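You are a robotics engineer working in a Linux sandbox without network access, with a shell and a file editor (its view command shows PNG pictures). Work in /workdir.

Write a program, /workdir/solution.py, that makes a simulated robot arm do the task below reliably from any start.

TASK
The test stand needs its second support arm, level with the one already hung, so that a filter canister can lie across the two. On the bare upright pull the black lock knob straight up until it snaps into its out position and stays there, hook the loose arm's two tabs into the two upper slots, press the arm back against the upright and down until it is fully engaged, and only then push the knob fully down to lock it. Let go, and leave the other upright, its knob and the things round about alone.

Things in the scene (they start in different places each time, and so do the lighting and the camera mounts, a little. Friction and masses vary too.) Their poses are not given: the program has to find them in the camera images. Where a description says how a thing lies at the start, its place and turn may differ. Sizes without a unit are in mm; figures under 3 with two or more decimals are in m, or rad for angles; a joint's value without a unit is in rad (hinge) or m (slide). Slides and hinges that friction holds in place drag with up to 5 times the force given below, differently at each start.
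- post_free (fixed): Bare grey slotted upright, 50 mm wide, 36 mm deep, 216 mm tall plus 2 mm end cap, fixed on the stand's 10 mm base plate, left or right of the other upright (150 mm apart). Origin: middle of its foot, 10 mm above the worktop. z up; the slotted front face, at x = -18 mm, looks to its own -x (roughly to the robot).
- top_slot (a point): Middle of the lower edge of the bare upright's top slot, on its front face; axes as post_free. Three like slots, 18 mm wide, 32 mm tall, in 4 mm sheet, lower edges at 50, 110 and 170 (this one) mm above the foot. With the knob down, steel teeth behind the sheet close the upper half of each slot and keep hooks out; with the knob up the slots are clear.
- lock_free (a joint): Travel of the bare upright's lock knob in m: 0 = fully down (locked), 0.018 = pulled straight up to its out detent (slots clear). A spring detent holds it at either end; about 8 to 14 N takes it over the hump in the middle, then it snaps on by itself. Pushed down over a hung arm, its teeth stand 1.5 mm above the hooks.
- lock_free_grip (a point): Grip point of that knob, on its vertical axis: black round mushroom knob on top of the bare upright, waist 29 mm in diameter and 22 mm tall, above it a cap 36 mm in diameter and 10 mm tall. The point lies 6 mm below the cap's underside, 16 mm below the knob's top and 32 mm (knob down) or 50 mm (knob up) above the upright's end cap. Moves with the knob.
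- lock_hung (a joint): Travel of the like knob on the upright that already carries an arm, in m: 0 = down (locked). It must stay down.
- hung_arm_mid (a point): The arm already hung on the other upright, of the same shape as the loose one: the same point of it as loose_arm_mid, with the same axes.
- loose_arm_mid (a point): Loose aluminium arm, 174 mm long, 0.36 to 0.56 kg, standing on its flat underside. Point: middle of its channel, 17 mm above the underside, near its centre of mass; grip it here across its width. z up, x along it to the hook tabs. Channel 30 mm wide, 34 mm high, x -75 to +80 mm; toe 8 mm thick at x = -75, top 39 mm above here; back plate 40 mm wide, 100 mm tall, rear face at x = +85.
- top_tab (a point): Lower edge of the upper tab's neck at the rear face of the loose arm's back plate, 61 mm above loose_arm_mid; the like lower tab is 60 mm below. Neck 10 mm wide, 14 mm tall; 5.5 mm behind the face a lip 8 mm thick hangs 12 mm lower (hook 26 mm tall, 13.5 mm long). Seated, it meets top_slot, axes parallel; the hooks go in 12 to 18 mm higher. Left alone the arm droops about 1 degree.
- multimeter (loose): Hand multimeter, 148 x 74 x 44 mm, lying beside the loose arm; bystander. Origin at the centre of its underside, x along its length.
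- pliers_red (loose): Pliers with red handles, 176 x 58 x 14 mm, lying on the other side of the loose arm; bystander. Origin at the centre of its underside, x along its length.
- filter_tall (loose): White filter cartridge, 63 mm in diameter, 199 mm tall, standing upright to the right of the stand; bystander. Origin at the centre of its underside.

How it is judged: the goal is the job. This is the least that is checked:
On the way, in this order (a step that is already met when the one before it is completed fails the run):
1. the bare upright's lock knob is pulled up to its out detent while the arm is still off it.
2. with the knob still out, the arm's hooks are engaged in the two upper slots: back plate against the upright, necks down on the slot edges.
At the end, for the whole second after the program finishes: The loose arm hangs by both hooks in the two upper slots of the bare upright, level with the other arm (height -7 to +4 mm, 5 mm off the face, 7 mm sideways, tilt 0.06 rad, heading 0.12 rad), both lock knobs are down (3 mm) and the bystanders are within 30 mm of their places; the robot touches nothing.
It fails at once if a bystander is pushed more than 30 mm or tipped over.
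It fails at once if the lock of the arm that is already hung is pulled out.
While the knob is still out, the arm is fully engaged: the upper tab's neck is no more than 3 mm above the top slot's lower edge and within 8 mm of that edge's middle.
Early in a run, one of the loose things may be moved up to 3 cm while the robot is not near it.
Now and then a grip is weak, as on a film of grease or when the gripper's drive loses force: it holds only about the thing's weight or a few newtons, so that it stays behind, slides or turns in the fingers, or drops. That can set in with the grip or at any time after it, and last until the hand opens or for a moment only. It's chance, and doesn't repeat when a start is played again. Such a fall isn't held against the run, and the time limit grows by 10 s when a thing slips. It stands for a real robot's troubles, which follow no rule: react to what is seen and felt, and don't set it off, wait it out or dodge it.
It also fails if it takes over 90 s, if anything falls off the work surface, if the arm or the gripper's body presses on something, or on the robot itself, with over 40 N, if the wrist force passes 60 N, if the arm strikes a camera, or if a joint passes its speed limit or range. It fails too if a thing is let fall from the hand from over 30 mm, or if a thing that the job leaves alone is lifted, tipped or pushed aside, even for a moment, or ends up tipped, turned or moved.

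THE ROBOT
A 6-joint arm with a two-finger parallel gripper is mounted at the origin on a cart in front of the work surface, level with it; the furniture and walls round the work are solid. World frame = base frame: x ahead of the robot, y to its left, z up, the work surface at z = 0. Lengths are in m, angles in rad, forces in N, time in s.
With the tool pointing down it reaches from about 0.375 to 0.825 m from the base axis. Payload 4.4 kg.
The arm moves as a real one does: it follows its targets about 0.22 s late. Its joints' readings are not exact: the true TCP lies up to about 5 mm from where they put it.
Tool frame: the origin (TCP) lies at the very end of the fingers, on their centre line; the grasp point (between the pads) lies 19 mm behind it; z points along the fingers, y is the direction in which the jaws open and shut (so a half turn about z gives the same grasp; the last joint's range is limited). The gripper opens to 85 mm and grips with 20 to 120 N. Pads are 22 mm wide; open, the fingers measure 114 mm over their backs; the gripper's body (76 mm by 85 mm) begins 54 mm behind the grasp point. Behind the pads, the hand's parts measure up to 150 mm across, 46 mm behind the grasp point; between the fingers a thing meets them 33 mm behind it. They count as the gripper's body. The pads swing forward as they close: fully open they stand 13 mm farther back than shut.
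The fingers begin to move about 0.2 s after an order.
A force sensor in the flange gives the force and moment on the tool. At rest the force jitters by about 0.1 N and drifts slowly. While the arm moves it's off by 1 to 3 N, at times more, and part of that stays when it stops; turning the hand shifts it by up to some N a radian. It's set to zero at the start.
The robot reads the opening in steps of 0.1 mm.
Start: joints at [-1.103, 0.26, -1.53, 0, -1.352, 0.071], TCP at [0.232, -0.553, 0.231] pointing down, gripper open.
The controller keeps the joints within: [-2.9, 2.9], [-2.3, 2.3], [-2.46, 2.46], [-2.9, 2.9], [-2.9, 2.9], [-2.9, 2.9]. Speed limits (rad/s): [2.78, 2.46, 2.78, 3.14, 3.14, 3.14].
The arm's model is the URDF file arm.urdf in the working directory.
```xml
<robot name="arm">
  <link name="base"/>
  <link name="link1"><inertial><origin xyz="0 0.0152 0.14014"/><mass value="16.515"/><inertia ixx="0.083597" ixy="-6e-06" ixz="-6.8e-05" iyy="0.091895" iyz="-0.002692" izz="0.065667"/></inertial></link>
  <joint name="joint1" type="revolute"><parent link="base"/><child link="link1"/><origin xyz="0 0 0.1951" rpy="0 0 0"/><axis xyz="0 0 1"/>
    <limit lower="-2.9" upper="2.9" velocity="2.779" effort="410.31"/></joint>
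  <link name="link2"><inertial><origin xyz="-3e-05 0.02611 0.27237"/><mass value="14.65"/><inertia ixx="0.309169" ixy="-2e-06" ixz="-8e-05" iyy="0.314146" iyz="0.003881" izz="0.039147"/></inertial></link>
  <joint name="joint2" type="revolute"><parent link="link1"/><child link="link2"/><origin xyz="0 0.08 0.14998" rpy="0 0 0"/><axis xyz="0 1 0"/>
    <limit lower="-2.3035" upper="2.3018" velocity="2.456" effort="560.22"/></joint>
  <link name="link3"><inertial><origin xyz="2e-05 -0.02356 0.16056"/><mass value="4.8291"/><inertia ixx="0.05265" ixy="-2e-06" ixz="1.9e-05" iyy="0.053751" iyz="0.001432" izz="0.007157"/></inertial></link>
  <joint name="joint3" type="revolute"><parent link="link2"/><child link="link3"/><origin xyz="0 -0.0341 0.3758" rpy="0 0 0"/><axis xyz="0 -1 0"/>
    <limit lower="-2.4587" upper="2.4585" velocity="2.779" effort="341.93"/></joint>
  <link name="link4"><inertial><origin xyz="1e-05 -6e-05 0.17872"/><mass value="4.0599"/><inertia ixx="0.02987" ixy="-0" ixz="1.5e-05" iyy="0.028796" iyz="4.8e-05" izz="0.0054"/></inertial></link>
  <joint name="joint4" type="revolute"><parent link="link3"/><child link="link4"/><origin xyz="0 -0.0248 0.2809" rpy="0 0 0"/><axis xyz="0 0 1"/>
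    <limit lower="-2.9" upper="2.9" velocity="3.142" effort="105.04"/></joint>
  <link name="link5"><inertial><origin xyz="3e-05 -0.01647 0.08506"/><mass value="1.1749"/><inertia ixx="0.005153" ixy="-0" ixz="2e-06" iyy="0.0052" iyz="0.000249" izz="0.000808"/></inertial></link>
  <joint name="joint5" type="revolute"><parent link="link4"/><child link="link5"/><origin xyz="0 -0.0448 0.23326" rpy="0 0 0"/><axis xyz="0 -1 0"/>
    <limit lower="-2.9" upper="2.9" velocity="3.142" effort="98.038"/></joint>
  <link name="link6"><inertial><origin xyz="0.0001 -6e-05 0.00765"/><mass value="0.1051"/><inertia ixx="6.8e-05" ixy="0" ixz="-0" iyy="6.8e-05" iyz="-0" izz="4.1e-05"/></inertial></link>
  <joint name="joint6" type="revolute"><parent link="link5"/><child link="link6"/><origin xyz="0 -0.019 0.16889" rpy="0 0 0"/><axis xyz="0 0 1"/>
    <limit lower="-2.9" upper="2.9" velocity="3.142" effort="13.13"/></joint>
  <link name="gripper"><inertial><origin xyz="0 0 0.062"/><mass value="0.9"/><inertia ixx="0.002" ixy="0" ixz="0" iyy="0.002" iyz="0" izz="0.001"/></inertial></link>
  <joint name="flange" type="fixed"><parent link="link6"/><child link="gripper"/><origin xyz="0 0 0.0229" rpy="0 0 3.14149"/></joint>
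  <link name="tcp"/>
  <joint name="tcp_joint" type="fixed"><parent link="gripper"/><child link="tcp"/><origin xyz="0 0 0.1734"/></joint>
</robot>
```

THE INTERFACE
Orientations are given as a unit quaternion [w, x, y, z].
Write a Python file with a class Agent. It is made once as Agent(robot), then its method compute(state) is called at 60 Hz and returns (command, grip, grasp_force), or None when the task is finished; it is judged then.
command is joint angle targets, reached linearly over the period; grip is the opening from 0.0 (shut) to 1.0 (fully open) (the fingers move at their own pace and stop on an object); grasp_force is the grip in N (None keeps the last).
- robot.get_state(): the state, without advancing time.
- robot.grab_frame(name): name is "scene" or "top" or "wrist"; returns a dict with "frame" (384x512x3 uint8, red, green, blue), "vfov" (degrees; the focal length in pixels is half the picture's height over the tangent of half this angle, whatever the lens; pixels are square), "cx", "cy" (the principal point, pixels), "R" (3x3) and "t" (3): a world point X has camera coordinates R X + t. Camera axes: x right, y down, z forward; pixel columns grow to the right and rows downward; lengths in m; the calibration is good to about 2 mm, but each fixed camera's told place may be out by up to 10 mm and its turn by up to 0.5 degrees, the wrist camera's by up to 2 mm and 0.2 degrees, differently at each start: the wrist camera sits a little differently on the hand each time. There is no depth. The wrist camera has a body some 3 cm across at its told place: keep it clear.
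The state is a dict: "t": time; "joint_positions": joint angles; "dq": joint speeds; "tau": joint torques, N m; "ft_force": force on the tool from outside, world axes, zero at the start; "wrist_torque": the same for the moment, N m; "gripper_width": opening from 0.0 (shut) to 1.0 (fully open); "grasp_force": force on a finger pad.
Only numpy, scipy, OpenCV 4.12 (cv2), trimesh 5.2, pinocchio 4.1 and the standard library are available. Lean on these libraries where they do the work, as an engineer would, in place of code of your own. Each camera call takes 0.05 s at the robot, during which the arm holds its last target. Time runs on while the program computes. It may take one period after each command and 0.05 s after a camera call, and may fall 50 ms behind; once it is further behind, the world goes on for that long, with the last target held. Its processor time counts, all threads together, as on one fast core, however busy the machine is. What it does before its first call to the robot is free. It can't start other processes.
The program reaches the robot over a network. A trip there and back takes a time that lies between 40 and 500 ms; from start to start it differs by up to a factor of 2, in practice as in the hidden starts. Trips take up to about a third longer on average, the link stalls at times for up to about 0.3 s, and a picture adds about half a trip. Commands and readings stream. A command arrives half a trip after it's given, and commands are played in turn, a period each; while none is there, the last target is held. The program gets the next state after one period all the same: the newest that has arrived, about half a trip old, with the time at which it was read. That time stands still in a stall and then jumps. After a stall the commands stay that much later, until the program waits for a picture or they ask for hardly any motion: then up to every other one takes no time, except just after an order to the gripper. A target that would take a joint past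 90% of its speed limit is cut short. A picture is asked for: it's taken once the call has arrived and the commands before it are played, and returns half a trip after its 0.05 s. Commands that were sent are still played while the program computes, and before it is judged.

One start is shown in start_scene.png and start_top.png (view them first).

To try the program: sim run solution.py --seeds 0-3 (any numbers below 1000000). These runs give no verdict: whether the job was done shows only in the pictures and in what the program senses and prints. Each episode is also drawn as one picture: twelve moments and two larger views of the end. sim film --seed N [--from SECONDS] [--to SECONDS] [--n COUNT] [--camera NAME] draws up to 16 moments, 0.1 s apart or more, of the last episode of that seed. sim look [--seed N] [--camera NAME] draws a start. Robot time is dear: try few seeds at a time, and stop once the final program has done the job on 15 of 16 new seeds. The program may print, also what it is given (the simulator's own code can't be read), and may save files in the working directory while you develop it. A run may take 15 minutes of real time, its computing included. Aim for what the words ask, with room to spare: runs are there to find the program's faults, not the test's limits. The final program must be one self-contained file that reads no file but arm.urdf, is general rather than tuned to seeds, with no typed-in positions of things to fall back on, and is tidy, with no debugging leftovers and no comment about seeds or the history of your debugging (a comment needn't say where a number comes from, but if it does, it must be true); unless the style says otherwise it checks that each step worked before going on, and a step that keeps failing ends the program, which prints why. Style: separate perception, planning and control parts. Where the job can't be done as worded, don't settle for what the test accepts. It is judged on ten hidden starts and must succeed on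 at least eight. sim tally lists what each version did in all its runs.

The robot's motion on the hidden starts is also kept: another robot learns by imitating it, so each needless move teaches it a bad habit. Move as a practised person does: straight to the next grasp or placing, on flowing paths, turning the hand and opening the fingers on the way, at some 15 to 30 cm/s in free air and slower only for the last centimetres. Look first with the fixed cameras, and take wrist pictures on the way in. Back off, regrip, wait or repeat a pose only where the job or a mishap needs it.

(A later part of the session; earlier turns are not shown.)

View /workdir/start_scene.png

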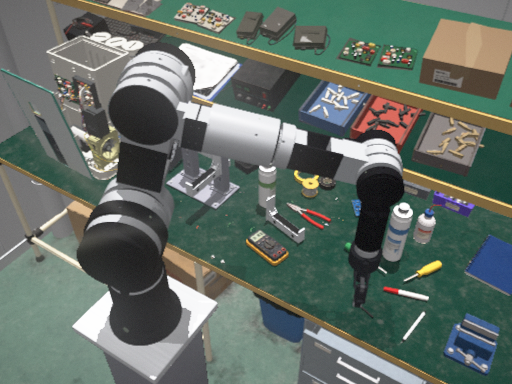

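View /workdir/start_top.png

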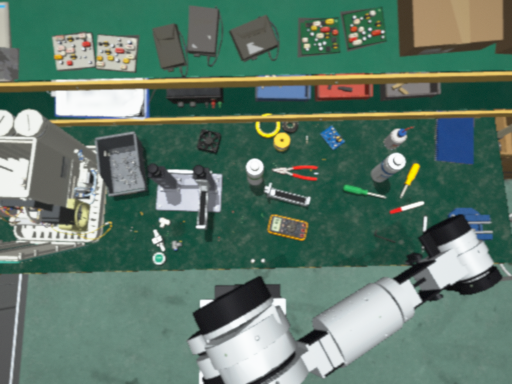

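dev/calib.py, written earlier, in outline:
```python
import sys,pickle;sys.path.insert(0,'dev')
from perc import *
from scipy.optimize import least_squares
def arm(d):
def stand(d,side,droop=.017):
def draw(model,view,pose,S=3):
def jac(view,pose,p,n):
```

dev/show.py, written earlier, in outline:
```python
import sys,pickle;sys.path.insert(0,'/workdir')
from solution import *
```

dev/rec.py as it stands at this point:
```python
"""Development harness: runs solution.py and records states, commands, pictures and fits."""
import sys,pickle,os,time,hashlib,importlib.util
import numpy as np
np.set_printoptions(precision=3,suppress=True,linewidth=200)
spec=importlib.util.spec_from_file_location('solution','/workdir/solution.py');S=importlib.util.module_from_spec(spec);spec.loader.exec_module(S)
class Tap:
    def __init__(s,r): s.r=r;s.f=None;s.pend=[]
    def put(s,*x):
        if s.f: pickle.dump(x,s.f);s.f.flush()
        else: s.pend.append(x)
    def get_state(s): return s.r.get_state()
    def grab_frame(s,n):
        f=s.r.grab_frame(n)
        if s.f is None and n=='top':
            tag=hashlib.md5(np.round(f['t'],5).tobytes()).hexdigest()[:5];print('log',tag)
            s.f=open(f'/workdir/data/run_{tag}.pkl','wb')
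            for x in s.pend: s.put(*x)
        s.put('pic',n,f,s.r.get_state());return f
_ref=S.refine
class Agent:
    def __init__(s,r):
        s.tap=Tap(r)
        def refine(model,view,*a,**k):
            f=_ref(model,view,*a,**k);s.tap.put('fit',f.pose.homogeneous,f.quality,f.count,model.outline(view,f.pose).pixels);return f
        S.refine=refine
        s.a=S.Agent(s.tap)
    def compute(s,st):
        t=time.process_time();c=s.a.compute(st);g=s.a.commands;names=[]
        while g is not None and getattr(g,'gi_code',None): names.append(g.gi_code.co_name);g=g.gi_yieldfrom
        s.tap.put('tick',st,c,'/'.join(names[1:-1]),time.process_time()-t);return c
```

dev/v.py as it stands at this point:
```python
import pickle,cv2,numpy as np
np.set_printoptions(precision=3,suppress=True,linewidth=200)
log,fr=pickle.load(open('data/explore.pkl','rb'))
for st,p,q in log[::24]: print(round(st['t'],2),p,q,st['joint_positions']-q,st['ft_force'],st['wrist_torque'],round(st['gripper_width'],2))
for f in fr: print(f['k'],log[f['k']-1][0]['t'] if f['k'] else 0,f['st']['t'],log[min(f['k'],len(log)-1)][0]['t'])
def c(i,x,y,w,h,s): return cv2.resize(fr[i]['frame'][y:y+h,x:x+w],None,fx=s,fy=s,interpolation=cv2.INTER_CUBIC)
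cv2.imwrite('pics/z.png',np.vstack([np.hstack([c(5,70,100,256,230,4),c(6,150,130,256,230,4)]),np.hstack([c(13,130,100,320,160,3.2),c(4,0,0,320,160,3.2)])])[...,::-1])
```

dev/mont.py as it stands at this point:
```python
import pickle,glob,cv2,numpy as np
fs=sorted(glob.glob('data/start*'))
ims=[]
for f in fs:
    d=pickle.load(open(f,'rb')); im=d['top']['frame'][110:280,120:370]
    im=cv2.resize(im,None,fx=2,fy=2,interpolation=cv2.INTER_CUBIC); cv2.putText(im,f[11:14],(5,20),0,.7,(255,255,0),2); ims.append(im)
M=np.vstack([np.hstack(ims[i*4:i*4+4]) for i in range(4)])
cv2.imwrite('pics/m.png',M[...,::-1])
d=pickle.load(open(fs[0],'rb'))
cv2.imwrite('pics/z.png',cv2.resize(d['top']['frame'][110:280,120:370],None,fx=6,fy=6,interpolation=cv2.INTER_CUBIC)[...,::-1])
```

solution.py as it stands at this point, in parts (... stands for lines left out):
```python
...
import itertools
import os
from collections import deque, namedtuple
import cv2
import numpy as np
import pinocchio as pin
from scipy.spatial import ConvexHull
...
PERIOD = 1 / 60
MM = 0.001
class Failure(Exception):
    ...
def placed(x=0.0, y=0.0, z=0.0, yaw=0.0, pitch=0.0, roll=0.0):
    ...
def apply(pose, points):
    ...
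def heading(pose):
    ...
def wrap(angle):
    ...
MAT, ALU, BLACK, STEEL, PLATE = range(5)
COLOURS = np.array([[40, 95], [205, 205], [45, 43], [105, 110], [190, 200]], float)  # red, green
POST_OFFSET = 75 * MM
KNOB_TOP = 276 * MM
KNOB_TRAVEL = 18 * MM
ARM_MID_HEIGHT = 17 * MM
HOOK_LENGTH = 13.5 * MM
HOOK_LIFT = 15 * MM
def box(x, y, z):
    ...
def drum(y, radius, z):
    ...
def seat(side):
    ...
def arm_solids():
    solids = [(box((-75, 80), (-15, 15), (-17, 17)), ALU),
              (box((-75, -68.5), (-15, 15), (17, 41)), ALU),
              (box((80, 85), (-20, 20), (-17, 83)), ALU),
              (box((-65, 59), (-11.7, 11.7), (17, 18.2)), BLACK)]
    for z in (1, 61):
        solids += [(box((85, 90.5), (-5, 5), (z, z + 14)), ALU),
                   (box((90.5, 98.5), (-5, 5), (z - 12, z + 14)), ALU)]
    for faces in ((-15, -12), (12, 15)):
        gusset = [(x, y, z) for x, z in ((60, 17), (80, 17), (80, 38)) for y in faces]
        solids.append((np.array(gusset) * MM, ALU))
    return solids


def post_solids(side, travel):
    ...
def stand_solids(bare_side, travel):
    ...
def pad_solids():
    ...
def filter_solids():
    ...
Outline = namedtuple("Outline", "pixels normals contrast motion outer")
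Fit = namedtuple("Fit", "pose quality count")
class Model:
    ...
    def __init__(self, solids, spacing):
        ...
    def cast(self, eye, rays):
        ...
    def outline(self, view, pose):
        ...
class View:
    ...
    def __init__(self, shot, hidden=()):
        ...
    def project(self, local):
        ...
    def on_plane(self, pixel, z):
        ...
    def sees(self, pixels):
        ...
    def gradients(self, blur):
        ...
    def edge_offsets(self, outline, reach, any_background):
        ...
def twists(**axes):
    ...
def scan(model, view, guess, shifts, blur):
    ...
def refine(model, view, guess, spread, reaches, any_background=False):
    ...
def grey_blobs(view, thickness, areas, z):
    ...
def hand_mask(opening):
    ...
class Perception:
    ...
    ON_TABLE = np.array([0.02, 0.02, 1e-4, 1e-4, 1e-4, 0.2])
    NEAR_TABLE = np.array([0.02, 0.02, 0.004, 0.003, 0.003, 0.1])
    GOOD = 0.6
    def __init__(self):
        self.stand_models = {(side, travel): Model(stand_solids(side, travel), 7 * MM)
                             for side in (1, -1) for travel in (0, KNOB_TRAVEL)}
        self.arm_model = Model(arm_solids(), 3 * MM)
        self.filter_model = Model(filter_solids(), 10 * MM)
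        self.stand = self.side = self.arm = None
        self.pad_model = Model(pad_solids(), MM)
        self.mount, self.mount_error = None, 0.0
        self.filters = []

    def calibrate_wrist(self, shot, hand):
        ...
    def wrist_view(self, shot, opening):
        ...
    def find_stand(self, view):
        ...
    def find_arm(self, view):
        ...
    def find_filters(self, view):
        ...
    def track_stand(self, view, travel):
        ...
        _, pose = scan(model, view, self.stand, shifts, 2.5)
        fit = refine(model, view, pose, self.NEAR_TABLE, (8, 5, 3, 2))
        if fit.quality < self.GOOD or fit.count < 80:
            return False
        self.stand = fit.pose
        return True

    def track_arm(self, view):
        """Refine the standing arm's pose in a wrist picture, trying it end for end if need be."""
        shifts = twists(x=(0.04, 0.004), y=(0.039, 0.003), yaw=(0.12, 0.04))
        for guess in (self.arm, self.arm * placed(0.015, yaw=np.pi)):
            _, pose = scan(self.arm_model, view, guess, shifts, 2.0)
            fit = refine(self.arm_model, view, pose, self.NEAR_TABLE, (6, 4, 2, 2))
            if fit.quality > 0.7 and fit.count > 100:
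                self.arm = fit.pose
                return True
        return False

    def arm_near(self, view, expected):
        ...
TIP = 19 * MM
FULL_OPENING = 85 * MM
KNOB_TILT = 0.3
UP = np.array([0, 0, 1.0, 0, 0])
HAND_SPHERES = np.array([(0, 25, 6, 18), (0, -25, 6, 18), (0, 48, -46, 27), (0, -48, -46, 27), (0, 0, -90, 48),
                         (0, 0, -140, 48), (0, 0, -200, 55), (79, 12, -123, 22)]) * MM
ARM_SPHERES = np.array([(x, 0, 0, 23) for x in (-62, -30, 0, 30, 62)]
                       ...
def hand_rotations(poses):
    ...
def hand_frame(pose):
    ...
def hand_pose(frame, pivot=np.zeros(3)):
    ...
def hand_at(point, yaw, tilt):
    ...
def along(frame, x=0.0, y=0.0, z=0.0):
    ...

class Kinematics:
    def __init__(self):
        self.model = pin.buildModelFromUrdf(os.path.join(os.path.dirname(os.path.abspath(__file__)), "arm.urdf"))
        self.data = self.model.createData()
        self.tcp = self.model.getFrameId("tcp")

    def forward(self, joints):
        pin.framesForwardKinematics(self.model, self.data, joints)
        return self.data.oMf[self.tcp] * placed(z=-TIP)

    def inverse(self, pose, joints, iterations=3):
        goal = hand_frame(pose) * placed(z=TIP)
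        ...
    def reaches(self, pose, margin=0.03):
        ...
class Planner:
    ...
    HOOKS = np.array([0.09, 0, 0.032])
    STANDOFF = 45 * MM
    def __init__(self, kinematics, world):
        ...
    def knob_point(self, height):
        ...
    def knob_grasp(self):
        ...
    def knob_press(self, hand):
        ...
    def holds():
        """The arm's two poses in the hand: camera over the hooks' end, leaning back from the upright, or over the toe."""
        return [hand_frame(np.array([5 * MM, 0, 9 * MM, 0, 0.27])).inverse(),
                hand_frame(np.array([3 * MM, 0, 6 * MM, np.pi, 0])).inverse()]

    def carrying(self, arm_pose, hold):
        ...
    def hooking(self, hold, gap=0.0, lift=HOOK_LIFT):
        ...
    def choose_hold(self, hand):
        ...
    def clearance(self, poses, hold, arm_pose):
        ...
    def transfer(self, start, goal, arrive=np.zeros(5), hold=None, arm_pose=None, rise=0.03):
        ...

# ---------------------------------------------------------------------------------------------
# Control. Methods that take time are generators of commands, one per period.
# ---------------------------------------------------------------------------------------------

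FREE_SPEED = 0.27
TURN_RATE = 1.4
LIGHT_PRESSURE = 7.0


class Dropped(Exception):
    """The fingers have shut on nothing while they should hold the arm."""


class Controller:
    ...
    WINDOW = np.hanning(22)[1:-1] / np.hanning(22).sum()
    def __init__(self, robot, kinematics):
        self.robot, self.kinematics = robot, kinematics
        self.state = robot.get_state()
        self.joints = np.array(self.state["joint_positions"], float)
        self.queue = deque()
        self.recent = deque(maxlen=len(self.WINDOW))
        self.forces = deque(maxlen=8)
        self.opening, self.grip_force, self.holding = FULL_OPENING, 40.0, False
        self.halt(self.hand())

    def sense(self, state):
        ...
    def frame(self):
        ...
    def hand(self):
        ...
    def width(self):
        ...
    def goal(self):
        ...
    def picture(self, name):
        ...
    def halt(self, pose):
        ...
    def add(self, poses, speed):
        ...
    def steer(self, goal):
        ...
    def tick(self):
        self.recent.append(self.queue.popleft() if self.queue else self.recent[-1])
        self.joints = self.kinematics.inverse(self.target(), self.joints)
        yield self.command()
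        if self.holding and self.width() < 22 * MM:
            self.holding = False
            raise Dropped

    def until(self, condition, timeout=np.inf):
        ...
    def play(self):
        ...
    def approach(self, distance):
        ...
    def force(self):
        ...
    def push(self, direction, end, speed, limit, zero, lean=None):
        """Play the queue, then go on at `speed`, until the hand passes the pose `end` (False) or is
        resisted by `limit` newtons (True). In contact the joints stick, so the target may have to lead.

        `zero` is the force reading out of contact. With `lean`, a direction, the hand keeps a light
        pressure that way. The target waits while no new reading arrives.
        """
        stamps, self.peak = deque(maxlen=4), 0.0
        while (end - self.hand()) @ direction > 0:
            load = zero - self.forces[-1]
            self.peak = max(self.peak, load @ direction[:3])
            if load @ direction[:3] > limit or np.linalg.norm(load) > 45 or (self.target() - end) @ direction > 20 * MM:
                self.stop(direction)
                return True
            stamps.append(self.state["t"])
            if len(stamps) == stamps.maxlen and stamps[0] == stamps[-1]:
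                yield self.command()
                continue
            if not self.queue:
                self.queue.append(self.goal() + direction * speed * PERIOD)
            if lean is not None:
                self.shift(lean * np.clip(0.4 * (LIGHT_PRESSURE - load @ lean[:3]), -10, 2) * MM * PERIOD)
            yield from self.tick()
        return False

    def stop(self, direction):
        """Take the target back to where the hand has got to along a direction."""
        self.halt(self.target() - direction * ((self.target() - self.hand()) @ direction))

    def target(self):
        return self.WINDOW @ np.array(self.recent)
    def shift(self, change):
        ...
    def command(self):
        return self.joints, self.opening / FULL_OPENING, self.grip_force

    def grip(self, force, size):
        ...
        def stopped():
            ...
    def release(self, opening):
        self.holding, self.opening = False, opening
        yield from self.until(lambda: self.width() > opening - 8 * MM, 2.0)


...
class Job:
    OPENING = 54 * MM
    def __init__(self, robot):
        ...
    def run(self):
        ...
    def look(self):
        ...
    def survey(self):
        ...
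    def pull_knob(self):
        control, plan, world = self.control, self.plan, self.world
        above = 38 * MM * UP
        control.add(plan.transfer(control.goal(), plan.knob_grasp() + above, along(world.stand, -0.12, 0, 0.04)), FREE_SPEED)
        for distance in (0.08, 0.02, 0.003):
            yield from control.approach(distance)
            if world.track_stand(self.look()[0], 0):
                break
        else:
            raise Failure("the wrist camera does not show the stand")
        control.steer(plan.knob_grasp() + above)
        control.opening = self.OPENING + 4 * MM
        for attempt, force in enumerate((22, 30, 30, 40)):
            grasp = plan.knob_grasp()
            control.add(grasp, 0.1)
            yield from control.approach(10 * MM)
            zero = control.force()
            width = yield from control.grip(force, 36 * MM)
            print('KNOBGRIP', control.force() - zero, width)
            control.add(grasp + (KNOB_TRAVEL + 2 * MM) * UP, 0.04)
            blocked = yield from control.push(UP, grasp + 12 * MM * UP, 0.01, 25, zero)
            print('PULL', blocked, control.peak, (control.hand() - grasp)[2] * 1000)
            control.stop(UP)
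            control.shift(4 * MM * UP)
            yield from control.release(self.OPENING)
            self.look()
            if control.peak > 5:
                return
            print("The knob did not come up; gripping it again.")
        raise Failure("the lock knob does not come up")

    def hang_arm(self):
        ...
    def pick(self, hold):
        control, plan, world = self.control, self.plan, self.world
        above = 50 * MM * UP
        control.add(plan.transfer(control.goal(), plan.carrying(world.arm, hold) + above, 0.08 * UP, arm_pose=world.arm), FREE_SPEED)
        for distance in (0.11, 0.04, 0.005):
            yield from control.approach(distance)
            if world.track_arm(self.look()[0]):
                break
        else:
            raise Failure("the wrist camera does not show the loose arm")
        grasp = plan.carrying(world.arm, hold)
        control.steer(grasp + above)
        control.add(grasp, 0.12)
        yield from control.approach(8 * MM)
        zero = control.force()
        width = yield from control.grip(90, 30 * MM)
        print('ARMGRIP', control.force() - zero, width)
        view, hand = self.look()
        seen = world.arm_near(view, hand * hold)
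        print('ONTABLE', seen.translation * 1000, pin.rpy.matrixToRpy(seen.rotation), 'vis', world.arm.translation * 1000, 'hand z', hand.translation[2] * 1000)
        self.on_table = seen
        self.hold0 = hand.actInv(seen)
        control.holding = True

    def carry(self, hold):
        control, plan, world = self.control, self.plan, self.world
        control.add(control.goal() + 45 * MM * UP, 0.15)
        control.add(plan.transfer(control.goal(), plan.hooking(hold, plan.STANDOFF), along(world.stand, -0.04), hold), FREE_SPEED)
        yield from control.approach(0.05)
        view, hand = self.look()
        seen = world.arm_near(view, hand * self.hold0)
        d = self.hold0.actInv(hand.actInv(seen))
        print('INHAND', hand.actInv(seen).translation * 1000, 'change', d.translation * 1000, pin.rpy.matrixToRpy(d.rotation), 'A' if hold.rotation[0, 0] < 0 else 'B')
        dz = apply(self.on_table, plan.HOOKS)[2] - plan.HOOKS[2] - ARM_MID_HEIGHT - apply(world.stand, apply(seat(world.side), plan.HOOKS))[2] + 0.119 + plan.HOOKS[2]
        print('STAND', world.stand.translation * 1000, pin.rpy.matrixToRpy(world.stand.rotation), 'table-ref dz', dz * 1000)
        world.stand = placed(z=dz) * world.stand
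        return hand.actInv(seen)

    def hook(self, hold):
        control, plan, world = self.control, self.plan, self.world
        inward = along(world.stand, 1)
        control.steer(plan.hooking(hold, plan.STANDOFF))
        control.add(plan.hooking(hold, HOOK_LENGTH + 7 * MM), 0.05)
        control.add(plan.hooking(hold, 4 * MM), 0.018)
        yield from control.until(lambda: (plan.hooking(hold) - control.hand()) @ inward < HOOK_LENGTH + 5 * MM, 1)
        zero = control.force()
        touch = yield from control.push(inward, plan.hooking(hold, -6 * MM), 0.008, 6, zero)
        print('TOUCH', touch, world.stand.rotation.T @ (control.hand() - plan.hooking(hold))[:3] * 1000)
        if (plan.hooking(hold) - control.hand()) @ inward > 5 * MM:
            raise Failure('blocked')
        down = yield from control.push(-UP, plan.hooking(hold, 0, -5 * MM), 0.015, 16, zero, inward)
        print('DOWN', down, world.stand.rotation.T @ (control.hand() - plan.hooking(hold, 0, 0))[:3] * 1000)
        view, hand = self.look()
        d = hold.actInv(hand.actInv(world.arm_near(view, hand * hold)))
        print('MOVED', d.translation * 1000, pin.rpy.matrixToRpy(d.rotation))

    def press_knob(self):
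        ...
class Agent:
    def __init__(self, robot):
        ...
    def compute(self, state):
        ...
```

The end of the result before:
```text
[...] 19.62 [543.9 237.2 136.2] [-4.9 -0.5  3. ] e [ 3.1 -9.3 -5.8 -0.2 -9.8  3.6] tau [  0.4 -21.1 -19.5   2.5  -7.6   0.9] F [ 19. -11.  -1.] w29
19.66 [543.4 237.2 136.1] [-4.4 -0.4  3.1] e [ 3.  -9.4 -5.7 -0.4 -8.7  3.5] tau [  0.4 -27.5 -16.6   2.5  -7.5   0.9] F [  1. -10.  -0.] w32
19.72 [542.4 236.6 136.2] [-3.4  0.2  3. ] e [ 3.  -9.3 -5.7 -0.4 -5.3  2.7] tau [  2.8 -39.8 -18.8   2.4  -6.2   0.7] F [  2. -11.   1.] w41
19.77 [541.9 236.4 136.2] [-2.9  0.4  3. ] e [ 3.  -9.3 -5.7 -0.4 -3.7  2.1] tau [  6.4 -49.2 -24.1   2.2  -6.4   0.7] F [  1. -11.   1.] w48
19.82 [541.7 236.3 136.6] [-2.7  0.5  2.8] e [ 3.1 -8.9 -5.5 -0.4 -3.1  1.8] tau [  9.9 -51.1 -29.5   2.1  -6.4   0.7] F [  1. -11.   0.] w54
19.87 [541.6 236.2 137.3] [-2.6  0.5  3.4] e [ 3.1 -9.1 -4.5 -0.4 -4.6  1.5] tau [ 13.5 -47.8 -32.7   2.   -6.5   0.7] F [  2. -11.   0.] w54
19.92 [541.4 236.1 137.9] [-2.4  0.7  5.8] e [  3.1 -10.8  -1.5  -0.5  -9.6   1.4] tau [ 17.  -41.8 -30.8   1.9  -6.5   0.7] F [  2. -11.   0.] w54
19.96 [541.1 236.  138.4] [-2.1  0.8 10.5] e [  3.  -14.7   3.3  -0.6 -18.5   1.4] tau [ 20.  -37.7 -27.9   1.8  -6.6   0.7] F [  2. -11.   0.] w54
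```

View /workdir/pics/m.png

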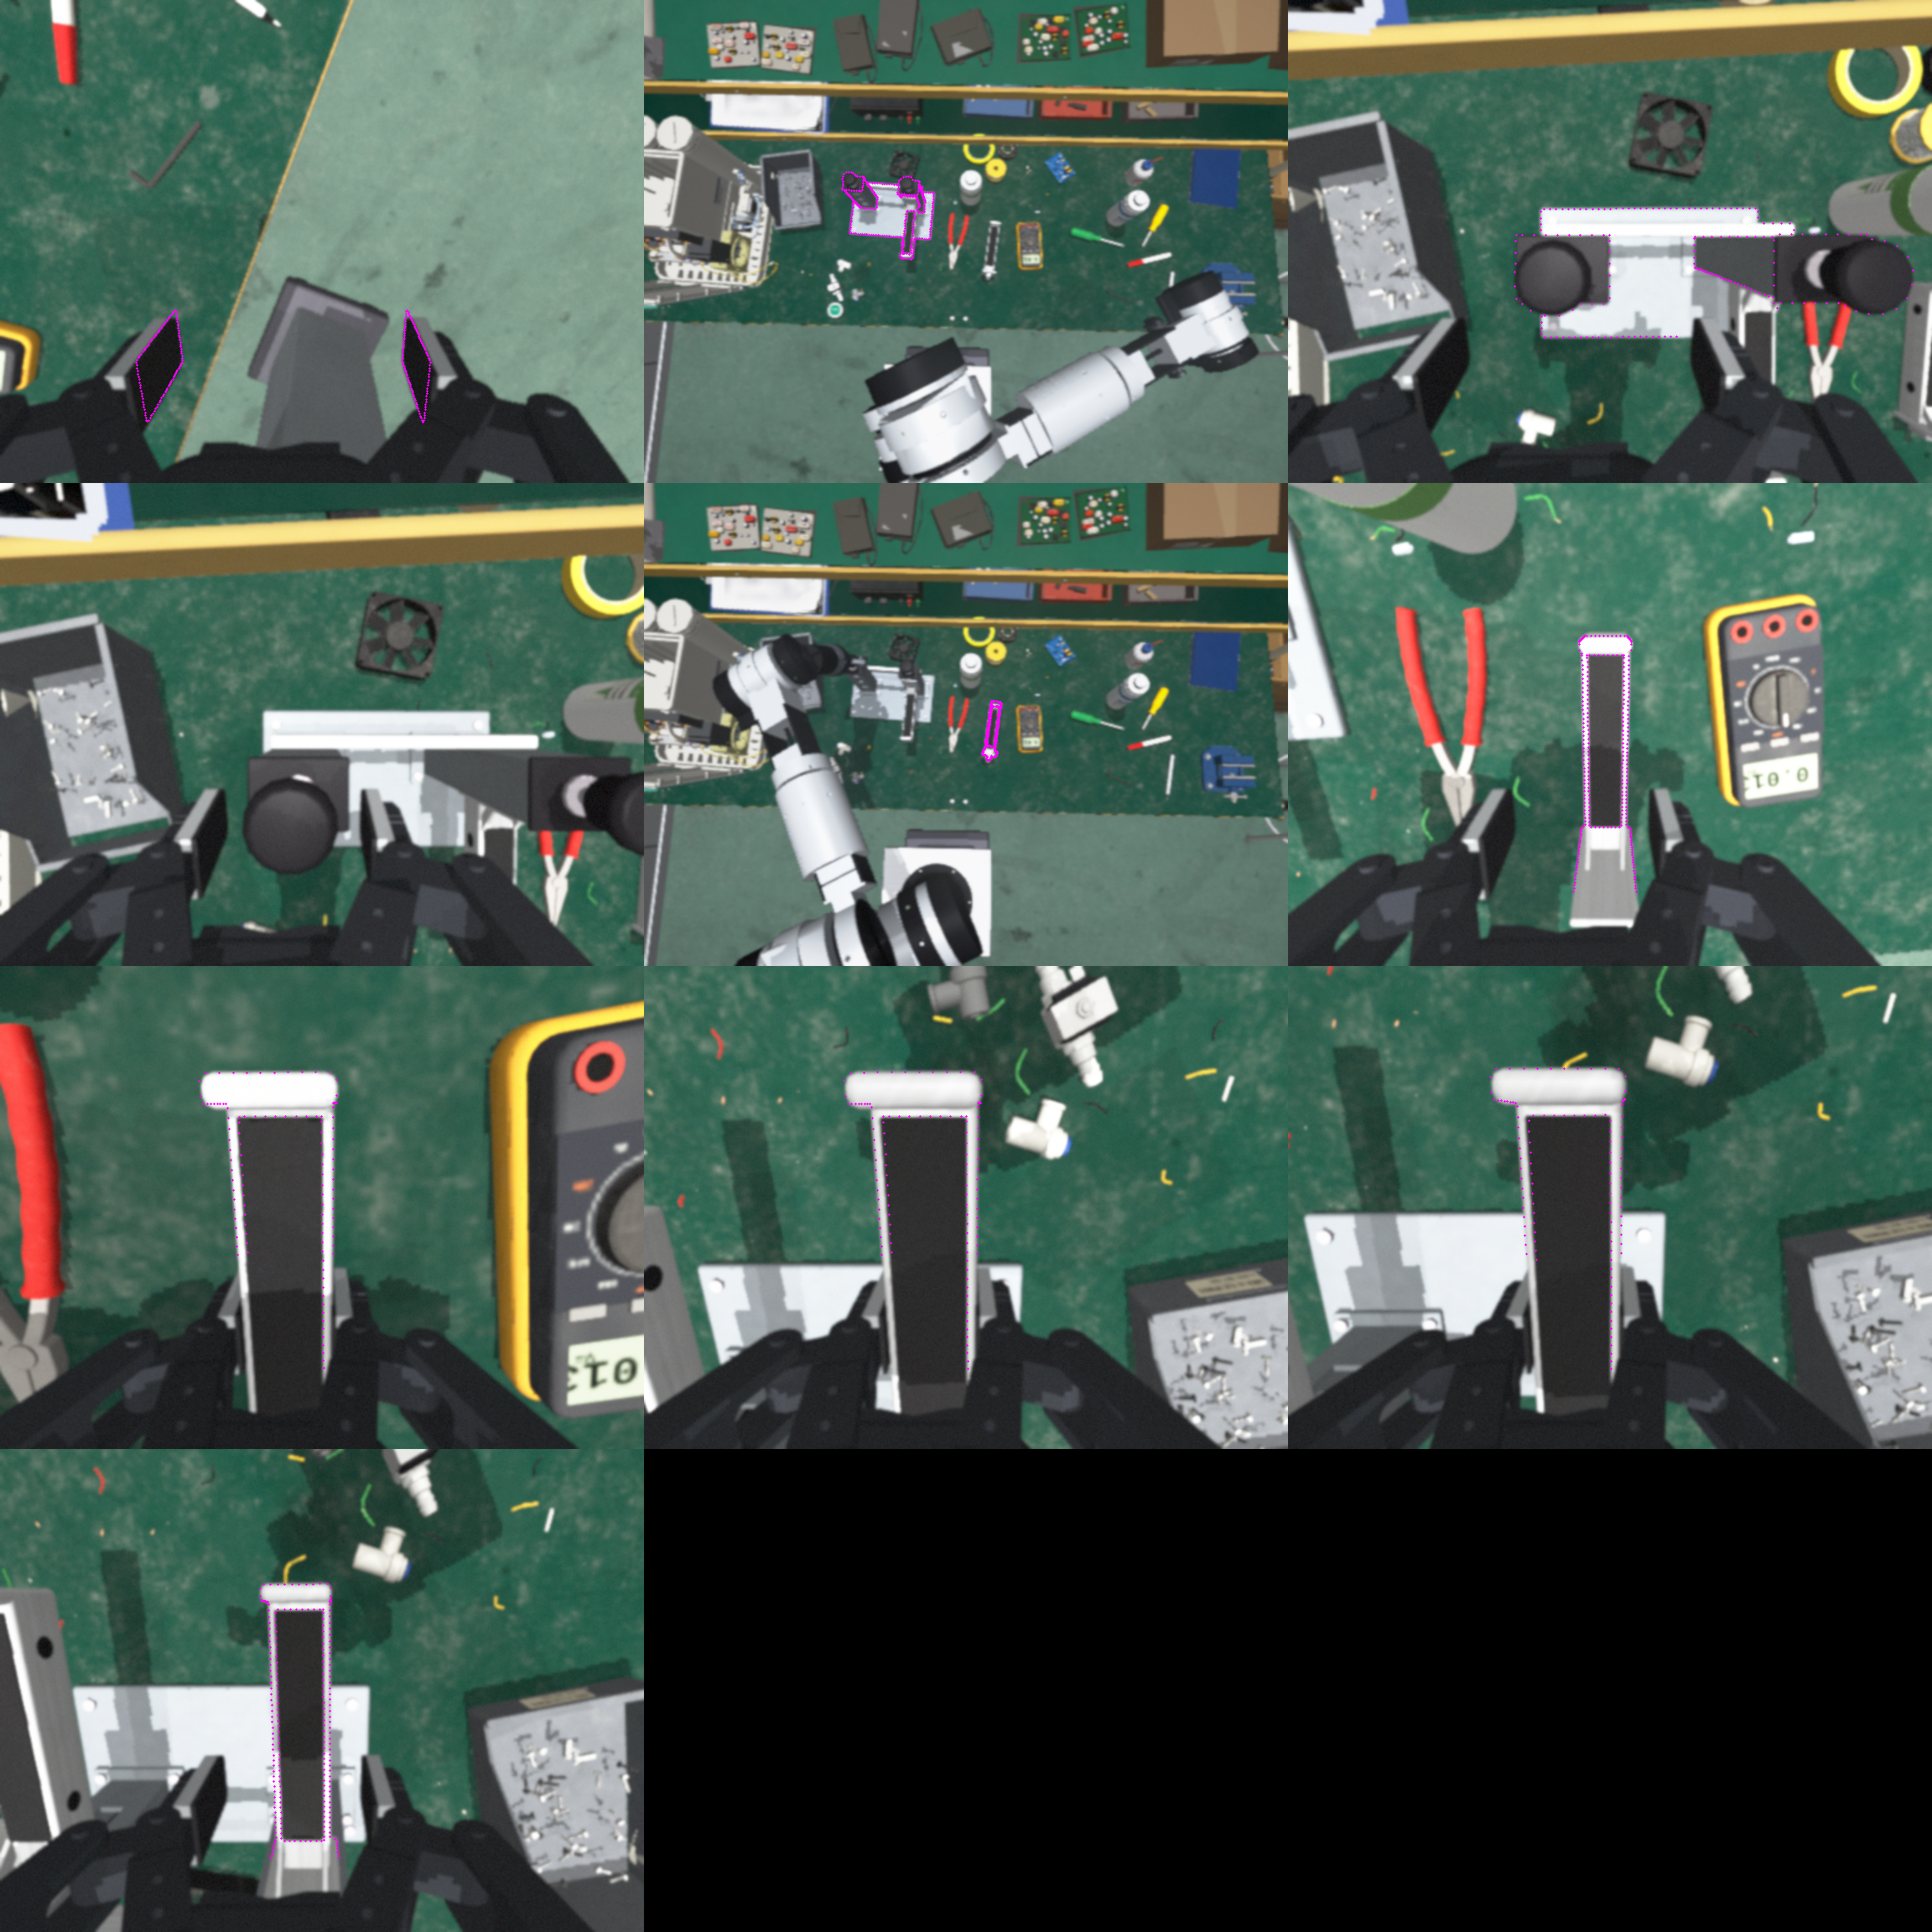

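```bash
cd /workdir; cat > dev/bundle2.py <<'E'
from calib import *
import show, solution as SS
log,fr=pickle.load(open('data/explore.pkl','rb'))
def mk(d):
    toe=[(x,y*s,z) for s in(1,-1) for x,y,z in [(d['t0'],d['tw'],-17),(d['t1'],d['tw'],-17),(d['t0'],d['tw'],d['tz']-d['c']),(d['t1'],d['tw'],d['tz']-d['c']),(d['t0']+d['c'],d['tw']-d['c'],d['tz']),(d['t1']-d['c'],d['tw']-d['c'],d['tz'])]]
    s=[(box((-75,80),(-d['cw'],d['cw']),(-17,d['ch'])),ALU),(np.array(toe)/1000,ALU),(box((80,85),(-d['pw'],d['pw']),(-17,d['pz'])),ALU),(box((d['l0'],d['l1']),(-d['lw'],d['lw']),(15,d['lz'])),BLACK)]
    for z in (1,61): s+=[(box((85,98.5),(-5,5),(z,z+14)),ALU),(box((90.5,98.5),(-5,5),(z-12,z)),ALU)]
    for y in (-15,12): s.append((np.array([(x,y+k,z) for x,z in((d['g0'],16),(80,16),(80,d['gz'])) for k in (0,3)])/1000,ALU))
    return s
d=dict(t0=-75.5,t1=-67.5,tw=15,tz=40,c=2,cw=15,ch=16.5,pw=20,pz=83,l0=-65,l1=59,lw=11.7,lz=18,g0=60,gz=38);keys=list(d);D0=np.array([d[k] for k in keys],float)
V=[];poses=[]
for i in(1,2,11,12,13):
    v=View(fr[i]);v.free[250:,:150]=0;v.free[250:,315:]=0;v.free[345:]=0;V.append(v);poses.append(placed(.4604,-.2533,.017,-1.22) if i!=13 else placed(.4615,-.2577,.017,-1.216))
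for tag,ids in(('c6a9f',(5,6)),('56d72',(5,6))):
    L=show.load(tag);P=[k for k,e in enumerate(L) if e[0]=='pic']
    for i in ids:
        e=L[P[i]];v=View(e[2]);v.free=SS.View(e[2],SS.hand_mask(e[3]['gripper_width']*.085)).usable>0;V.append(v);T=pin.SE3(L[P[i]+1][1]);poses.append(placed(*T.translation,SS.heading(T)))
obj=list(poses);nd=len(keys);cor=lambda s:np.vstack([c for c,m in s])
for r in [5,4,4,3,3,3,2,2,2,2]:
    M=Model(mk(d),.002);dC=[cor(mk({**d,k:d[k]+1}))-cor(mk(d)) for k in keys];N=nd+6*len(V);Js=[];offs=[];Q=[]
    for j,v in enumerate(V):
        p,uv,n,col=edges(M,v,poses[j]);src=M.last;off,ok,b=measure(v,uv,n,col,r);off=off+.35*np.sign(col.sum(1))*np.minimum(b,100)/100
        J=np.zeros((len(p),N));J6=jac(v,poses[j],p,n);J[:,nd+6*j:nd+6+6*j]=J6
        ia,ib,f=src[:,0].astype(int),src[:,1].astype(int),src[:,2:]
        for k in range(nd): J[:,k]=(J6[:,:3]*(dC[k][ia]*(1-f)+dC[k][ib]*f)).sum(1)
        Js.append(J[ok]);offs.append(off[ok]);Q.append(np.mean(ok&(abs(off)<.9)))
    J=np.vstack(Js);off=np.concatenate(offs);sig=np.r_[[.5]*nd,np.tile([.005,.005,.0007,.002,.0007,.01],len(V))]
    x0=np.r_[np.array([d[k] for k in keys])-D0,np.concatenate([pin.log6(o.actInv(P)).vector for P,o in zip(poses,obj)])];x=np.zeros(N)
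    for _ in range(6):
        w=1/(1+((off-J@x)/(r/2))**2)**2
        x=np.linalg.solve(J.T@(J*w[:,None])+np.diag(1/sig**2),J.T@(w*off)-x0/sig**2)
    for k,dx in zip(keys,x): d[k]+=dx
    poses=[P*pin.exp6(x[nd+6*j:nd+6+6*j]) for j,P in enumerate(poses)]
print({k:round(float(v),1) for k,v in d.items()})
for P,q in zip(poses,Q): print(P.translation,pin.rpy.matrixToRpy(P.rotation),round(q,2))
cv2.imwrite('pics/m.png',np.hstack([draw(M,V[i],poses[i],3)[:,300:1200] for i in(6,8)])[...,::-1])
E
python dev/bundle2.py
```

View /workdir/pics/m.png

```text
{'t0': -75.6, 't1': -68.2, 'tw': 14.6, 'tz': 40.4, 'c': 1.6, 'cw': 15.1, 'ch': 15.8, 'pw': 19.9, 'pz': 83.2, 'l0': -65.3, 'l1': 58.8, 'lw': 11.6, 'lz': 17.5, 'g0': 60.3, 'gz': 37.8}
[ 0.46  -0.253  0.018] [ 0.001  0.    -1.221] 0.99
[ 0.46  -0.253  0.017] [ 0.002 -0.    -1.217] 1.0
[ 0.461 -0.253  0.016] [-0.001  0.    -1.22 ] 0.94
[ 0.461 -0.254  0.017] [ 0.003  0.    -1.221] 0.99
[ 0.462 -0.258  0.017] [ 0.002 -0.    -1.217] 0.94
[ 0.505 -0.154  0.018] [-0.001 -0.     3.026] 0.95
[ 0.508 -0.154  0.018] [ 0.    -0.     3.028] 0.68
[ 0.461 -0.254  0.017] [ 0.003  0.    -1.22 ] 0.96
[ 0.462 -0.255  0.017] [ 0.004 -0.    -1.216] 0.83
```

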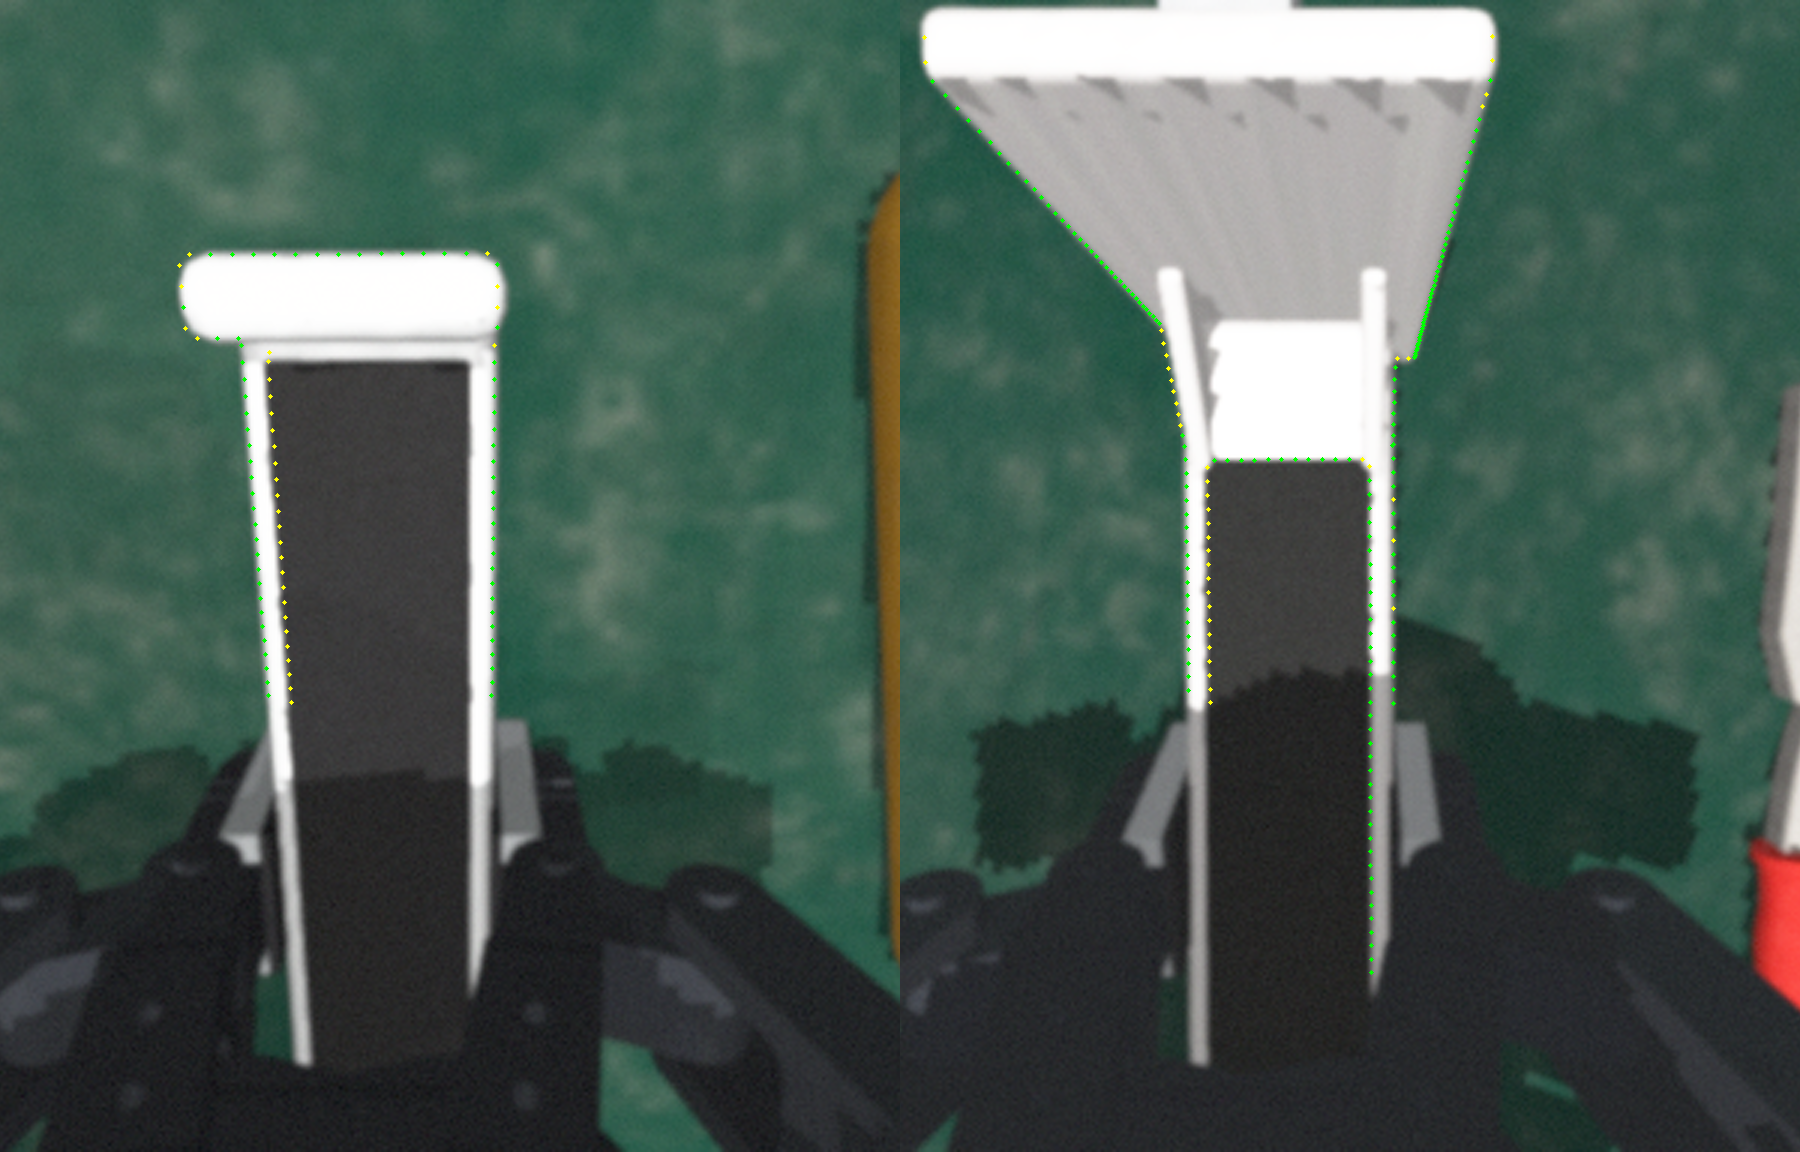

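```bash
cd /workdir; python - <<'E'
s=open('solution.py').read()
def rep(a,b,n=1):
    global s
    assert s.count(a)>=1,a
    s=s.replace(a,b)
a=s.index("    solids = [(box((-75, 80)");b=s.index("    for z in (1, 61)")
s=s[:a]+'''    toe = np.vstack([box((-75.6, -68.2), (-14.8, 14.8), (-17, 38.6)), box((-74, -69.8), (-13.2, 13.2), (40.2,))])
    solids = [(box((-75, 80), (-15, 15), (-17, 16)), ALU), (toe, ALU),
              (box((80, 85), (-20, 20), (-17, 83)), ALU),
              (box((-65.3, 58.8), (-11.7, 11.7), (16, 17.3)), BLACK)]
'''+s[b:]
rep("((60, 17), (80, 17), (80, 38))","((60, 16), (80, 16), (80, 38))")
rep("np.array([5 * MM, 0, 9 * MM, 0, 0.27])","np.array([7 * MM, 0, 9 * MM, 0, 0.27])")
rep("        self.pad_model =","        self.knob_models = {(side, travel): Model(post_solids(side, travel)[1:], 2 * MM)\n                            for side, travel in self.stand_models}\n        self.pad_model =")
rep("    def track_arm(self, view):",'''    def knob_evidence(self, view):
        """How much better the bare upright's knob matches its out position than its down position."""
        scores = []
        for travel in (KNOB_TRAVEL, 0):
            cap = Model(post_solids(self.side, travel)[3:], 2 * MM)
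            scores.append(scan(cap, view, self.stand, twists(x=(1.5 * MM, 0.5 * MM), y=(MM, 0.5 * MM)), 1.0)[0])
        print('KNOB', scores)
        return scores[0] - scores[1]

    def track_arm(self, view):''')
rep("    def forward(self, joints):",'''    def gravity(self, joints):
        return pin.computeGeneralizedGravity(self.model, self.data, joints).copy()

    def forward(self, joints):''')
rep("LIGHT_PRESSURE = 7.0\n","LIGHT_PRESSURE = 9.0\nJOINT_FRICTION = np.array([20, 30, 28, 6.3, 6.6, 0.7])  # N m\nSTICK_ANGLE = 0.004  # the lead of a joint's target that makes up its friction, rad\n")
rep("        self.opening, self.grip_force, self.holding =","        self.lead, self.wanted_lead = np.zeros(6), np.zeros(6)\n        self.opening, self.grip_force, self.holding =")
rep("return self.joints, self.opening","return self.joints + self.lead, self.opening")
rep("        yield self.command()\n        if self.holding","        self.lead += np.clip(self.wanted_lead - self.lead, -0.001, 0.001)\n        yield self.command()\n        if self.holding")
rep("    def stop(self, direction):",'''    def take_up_friction(self, direction):
        """In contact the servo keeps pushing each joint the way it last went: lead those that must turn back."""
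        pushing = np.clip((self.state["tau"] - self.kinematics.gravity(self.joints)) / JOINT_FRICTION, -1, 1)
        travel = self.kinematics.inverse(self.target() + 10 * MM * direction, self.joints) - self.joints
        self.wanted_lead = STICK_ANGLE * (np.clip(travel / 0.002, -1, 1) - pushing) * (np.abs(travel) > 0.0005)

    def stop(self, direction):''')
rep("np.clip(0.4 * (LIGHT_PRESSURE - load @ lean[:3]), -10, 2)","np.clip(0.15 * (LIGHT_PRESSURE - load @ lean[:3]), -4, 1.5)")
rep("        self.holding, self.opening = False, opening\n        yield from self.until(lambda: self.width() > opening - 8 * MM, 2.0)","        self.holding, self.opening = False, opening\n        yield from self.until(lambda: self.width() > opening - 12 * MM, 2.0)\n        self.wanted_lead = np.zeros(6)")
rep("            self.look()\n","            world.knob_evidence(self.look()[0])\n")
a=s.index("        self.on_table = seen");b=s.index("    def carry")
s=s[:a]+'''        standing = hand.actInv(world.arm)
        x, _, z = standing.translation
        error = hold.actInv(standing)
        self.hold0 = hold * placed(error.translation[0], 0, error.translation[2], pitch=pin.rpy.matrixToRpy(error.rotation)[1])
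        self.ref = hand.actInv(seen)
        self.table = (hand * self.hold0).translation[2] - ARM_MID_HEIGHT
        print('HOLD0', error.translation * 1000, pin.rpy.matrixToRpy(error.rotation), 'table', self.table * 1000)
        control.holding = True

'''+s[b:]
a=s.index("        seen = world.arm_near(view, hand * self.hold0)");b=s.index("    def hook(")
s=s[:a]+'''        seen = world.arm_near(view, hand * self.ref)
        d = self.ref.actInv(hand.actInv(seen))
        print('INHAND change', d.translation * 1000, pin.rpy.matrixToRpy(d.rotation), 'A' if hold.rotation[0, 0] < 0 else 'B')
        dz = self.table + 0.119 - (world.stand * seat(world.side)).translation[2]
        print('STAND', world.stand.translation * 1000, pin.rpy.matrixToRpy(world.stand.rotation), 'table-ref dz', dz * 1000)
        world.stand = placed(z=dz) * world.stand
        return self.hold0 * d

'''+s[b:]
rep("        down = yield from control.push(-UP, plan.hooking(hold, 0, -5 * MM), 0.015, 16, zero, inward)","        control.shift(0.5 * MM * inward)\n        control.take_up_friction(-UP)\n        print('LEAD', control.wanted_lead * 1000)\n        down = yield from control.push(-UP, plan.hooking(hold, 0, -5 * MM), 0.015, 15, zero, inward)")
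rep("        d = hold.actInv(hand.actInv(world.arm_near(view, hand * hold)))","        d = self.ref.actInv(hand.actInv(world.arm_near(view, hand * self.ref)))")
open('solution.py','w').write(s)
E
sim run dev/rec.py --seeds 0,2,6,10
```

```text
seed 0: stopped at 13.10 s: the program stopped with an error, or used up its computing time (13.1 s, 0.33 s of it while the program computed)
  peaks (forces smoothed over 0.04 s; joint_speed as a share of its limit): {'wrist_N': 29.94, 'joint_speed': 0.25}
  printed:
    Traceback (most recent call last):
      File "/workdir/dev/rec.py", line 28, in compute
        t=time.process_time();c=s.a.compute(st);g=s.a.commands;names=[]
                                ~~~~~~~~~~~^^^^
      File "/workdir/solution.py", line 1273, in compute
        return next(self.commands, None)
      File "/workdir/solution.py", line 1124, in run
        yield from self.hang_arm()
      File "/workdir/solution.py", line 1179, in hang_arm
        hold = yield from self.carry(hold)
               ^^^^^^^^^^^^^^^^^^^^^^^^^^^
      File "/workdir/solution.py", line 1213, in carry
        seen = world.arm_near(view, hand * self.ref)
                                           ^^^^^^^^
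    AttributeError: 'Job' object has no attribute 'ref'
    PADS [-0.385  0.441 -1.661] 0.5092592592592593
    log 56d72
    KNOBGRIP [-10.848  -7.655  13.556] 0.0348639344262295
    PULL False 15.0614329707386 12.184904789873885
    KNOB [np.float32(0.31379753), np.float32(0.19259393)]
    ARMGRIP [-2.479  5.536 20.473] 0.02863823185011709
    ONTABLE [ 462.017 -254.964   16.375] [ 0.005 -0.001 -1.215] vis [ 461.072 -253.499   17.255] hand z 27.233164395046167
seed 2: stopped at 15.81 s: the program stopped with an error, or used up its computing time (15.81 s, 0.38 s of it while the program computed)
  peaks (forces smoothed over 0.04 s; joint_speed as a share of its limit): {'wrist_N': 41.49, 'joint_speed': 0.27}
  printed:
    Traceback (most recent call last):
      File "/workdir/dev/rec.py", line 28, in compute
        t=time.process_time();c=s.a.compute(st);g=s.a.commands;names=[]
                                ~~~~~~~~~~~^^^^
      File "/workdir/solution.py", line 1273, in compute
        return next(self.commands, None)
      File "/workdir/solution.py", line 1124, in run
        yield from self.hang_arm()
      File "/workdir/solution.py", line 1179, in hang_arm
        hold = yield from self.carry(hold)
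               ^^^^^^^^^^^^^^^^^^^^^^^^^^^
      File "/workdir/solution.py", line 1213, in carry
        seen = world.arm_near(view, hand * self.ref)
                                           ^^^^^^^^
    AttributeError: 'Job' object has no attribute 'ref'
    PADS [-0.577  0.265 -1.021] 0.6018518518518519
    log 27082
    KNOBGRIP [-10.25   -8.26    6.404] 0.0348639344262295
    PULL False 16.309010877909035 12.134976345491044
    KNOB [np.float32(0.49782798), np.float32(0.14842086)]
    ARMGRIP [-9.991  6.046 31.754] 0.028776580796252924
    ONTABLE [ 451.874 -275.683   17.148] [ 0.001 -0.004 -0.521] vis [ 450.914 -275.353   13.683] hand z 22.497182823526167
seed 6: stopped at 15.27 s: the program stopped with an error, or used up its computing time (15.27 s, 0.2 s of it while the program computed)
  peaks (forces smoothed over 0.04 s; joint_speed as a share of its limit): {'wrist_N': 20.06, 'joint_speed': 0.37}
  printed:
    Traceback (most recent call last):
      File "/workdir/dev/rec.py", line 28, in compute
        t=time.process_time();c=s.a.compute(st);g=s.a.commands;names=[]
                                ~~~~~~~~~~~^^^^
      File "/workdir/solution.py", line 1273, in compute
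        return next(self.commands, None)
      File "/workdir/solution.py", line 1124, in run
        yield from self.hang_arm()
      File "/workdir/solution.py", line 1179, in hang_arm
        hold = yield from self.carry(hold)
               ^^^^^^^^^^^^^^^^^^^^^^^^^^^
      File "/workdir/solution.py", line 1213, in carry
        seen = world.arm_near(view, hand * self.ref)
                                           ^^^^^^^^
    AttributeError: 'Job' object has no attribute 'ref'
    PADS [ 0.756  0.526 -2.582] 0.6296296296296297
    log c6a9f
    KNOBGRIP [-8.635 -6.088  6.566] 0.0348639344262295
    PULL False 13.318447975746308 12.303185546905793
    KNOB [np.float32(0.7181214), np.float32(0.09672206)]
    ARMGRIP [2.342 1.626 8.156] 0.028776580796252924
    ONTABLE [ 506.341 -153.399   20.157] [-0.001 -0.041  3.033] vis [ 505.406 -153.56    18.358] hand z 23.114042028613195
seed 10: stopped at 16.01 s: the program stopped with an error, or used up its computing time (16.01 s, 0.36 s of it while the program computed)
  peaks (forces smoothed over 0.04 s; joint_speed as a share of its limit): {'wrist_N': 33.01, 'joint_speed': 0.27}
  printed:
    Traceback (most recent call last):
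      File "/workdir/dev/rec.py", line 28, in compute
        t=time.process_time();c=s.a.compute(st);g=s.a.commands;names=[]
                                ~~~~~~~~~~~^^^^
      File "/workdir/solution.py", line 1273, in compute
        return next(self.commands, None)
      File "/workdir/solution.py", line 1124, in run
        yield from self.hang_arm()
      File "/workdir/solution.py", line 1179, in hang_arm
        hold = yield from self.carry(hold)
               ^^^^^^^^^^^^^^^^^^^^^^^^^^^
      File "/workdir/solution.py", line 1213, in carry
        seen = world.arm_near(view, hand * self.ref)
                                           ^^^^^^^^
    AttributeError: 'Job' object has no attribute 'ref'
    PADS [-0.446 -1.305  0.004] 0.6157407407407407
    log fa6a1
    KNOBGRIP [-15.109  -8.678   9.997] 0.0348639344262295
    PULL False 16.647153384729464 12.315033142092592
    KNOB [np.float32(0.37591973), np.float32(0.10737685)]
    ARMGRIP [-1.229  3.624 17.505] 0.02863823185011709
    ONTABLE [ 436.204 -181.588   14.782] [ 0.004  0.001 -1.561] vis [ 435.002 -180.226   15.467] hand z 25.479604942285793
seed 0 drawn, picture: /workdir/pics/film_28_0.png
seed 2 drawn, picture: /workdir/pics/film_28_2.png
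seed 6 drawn, picture: /workdir/pics/film_28_6.png
seed 10 drawn, picture: /workdir/pics/film_28_10.png
4 run
```

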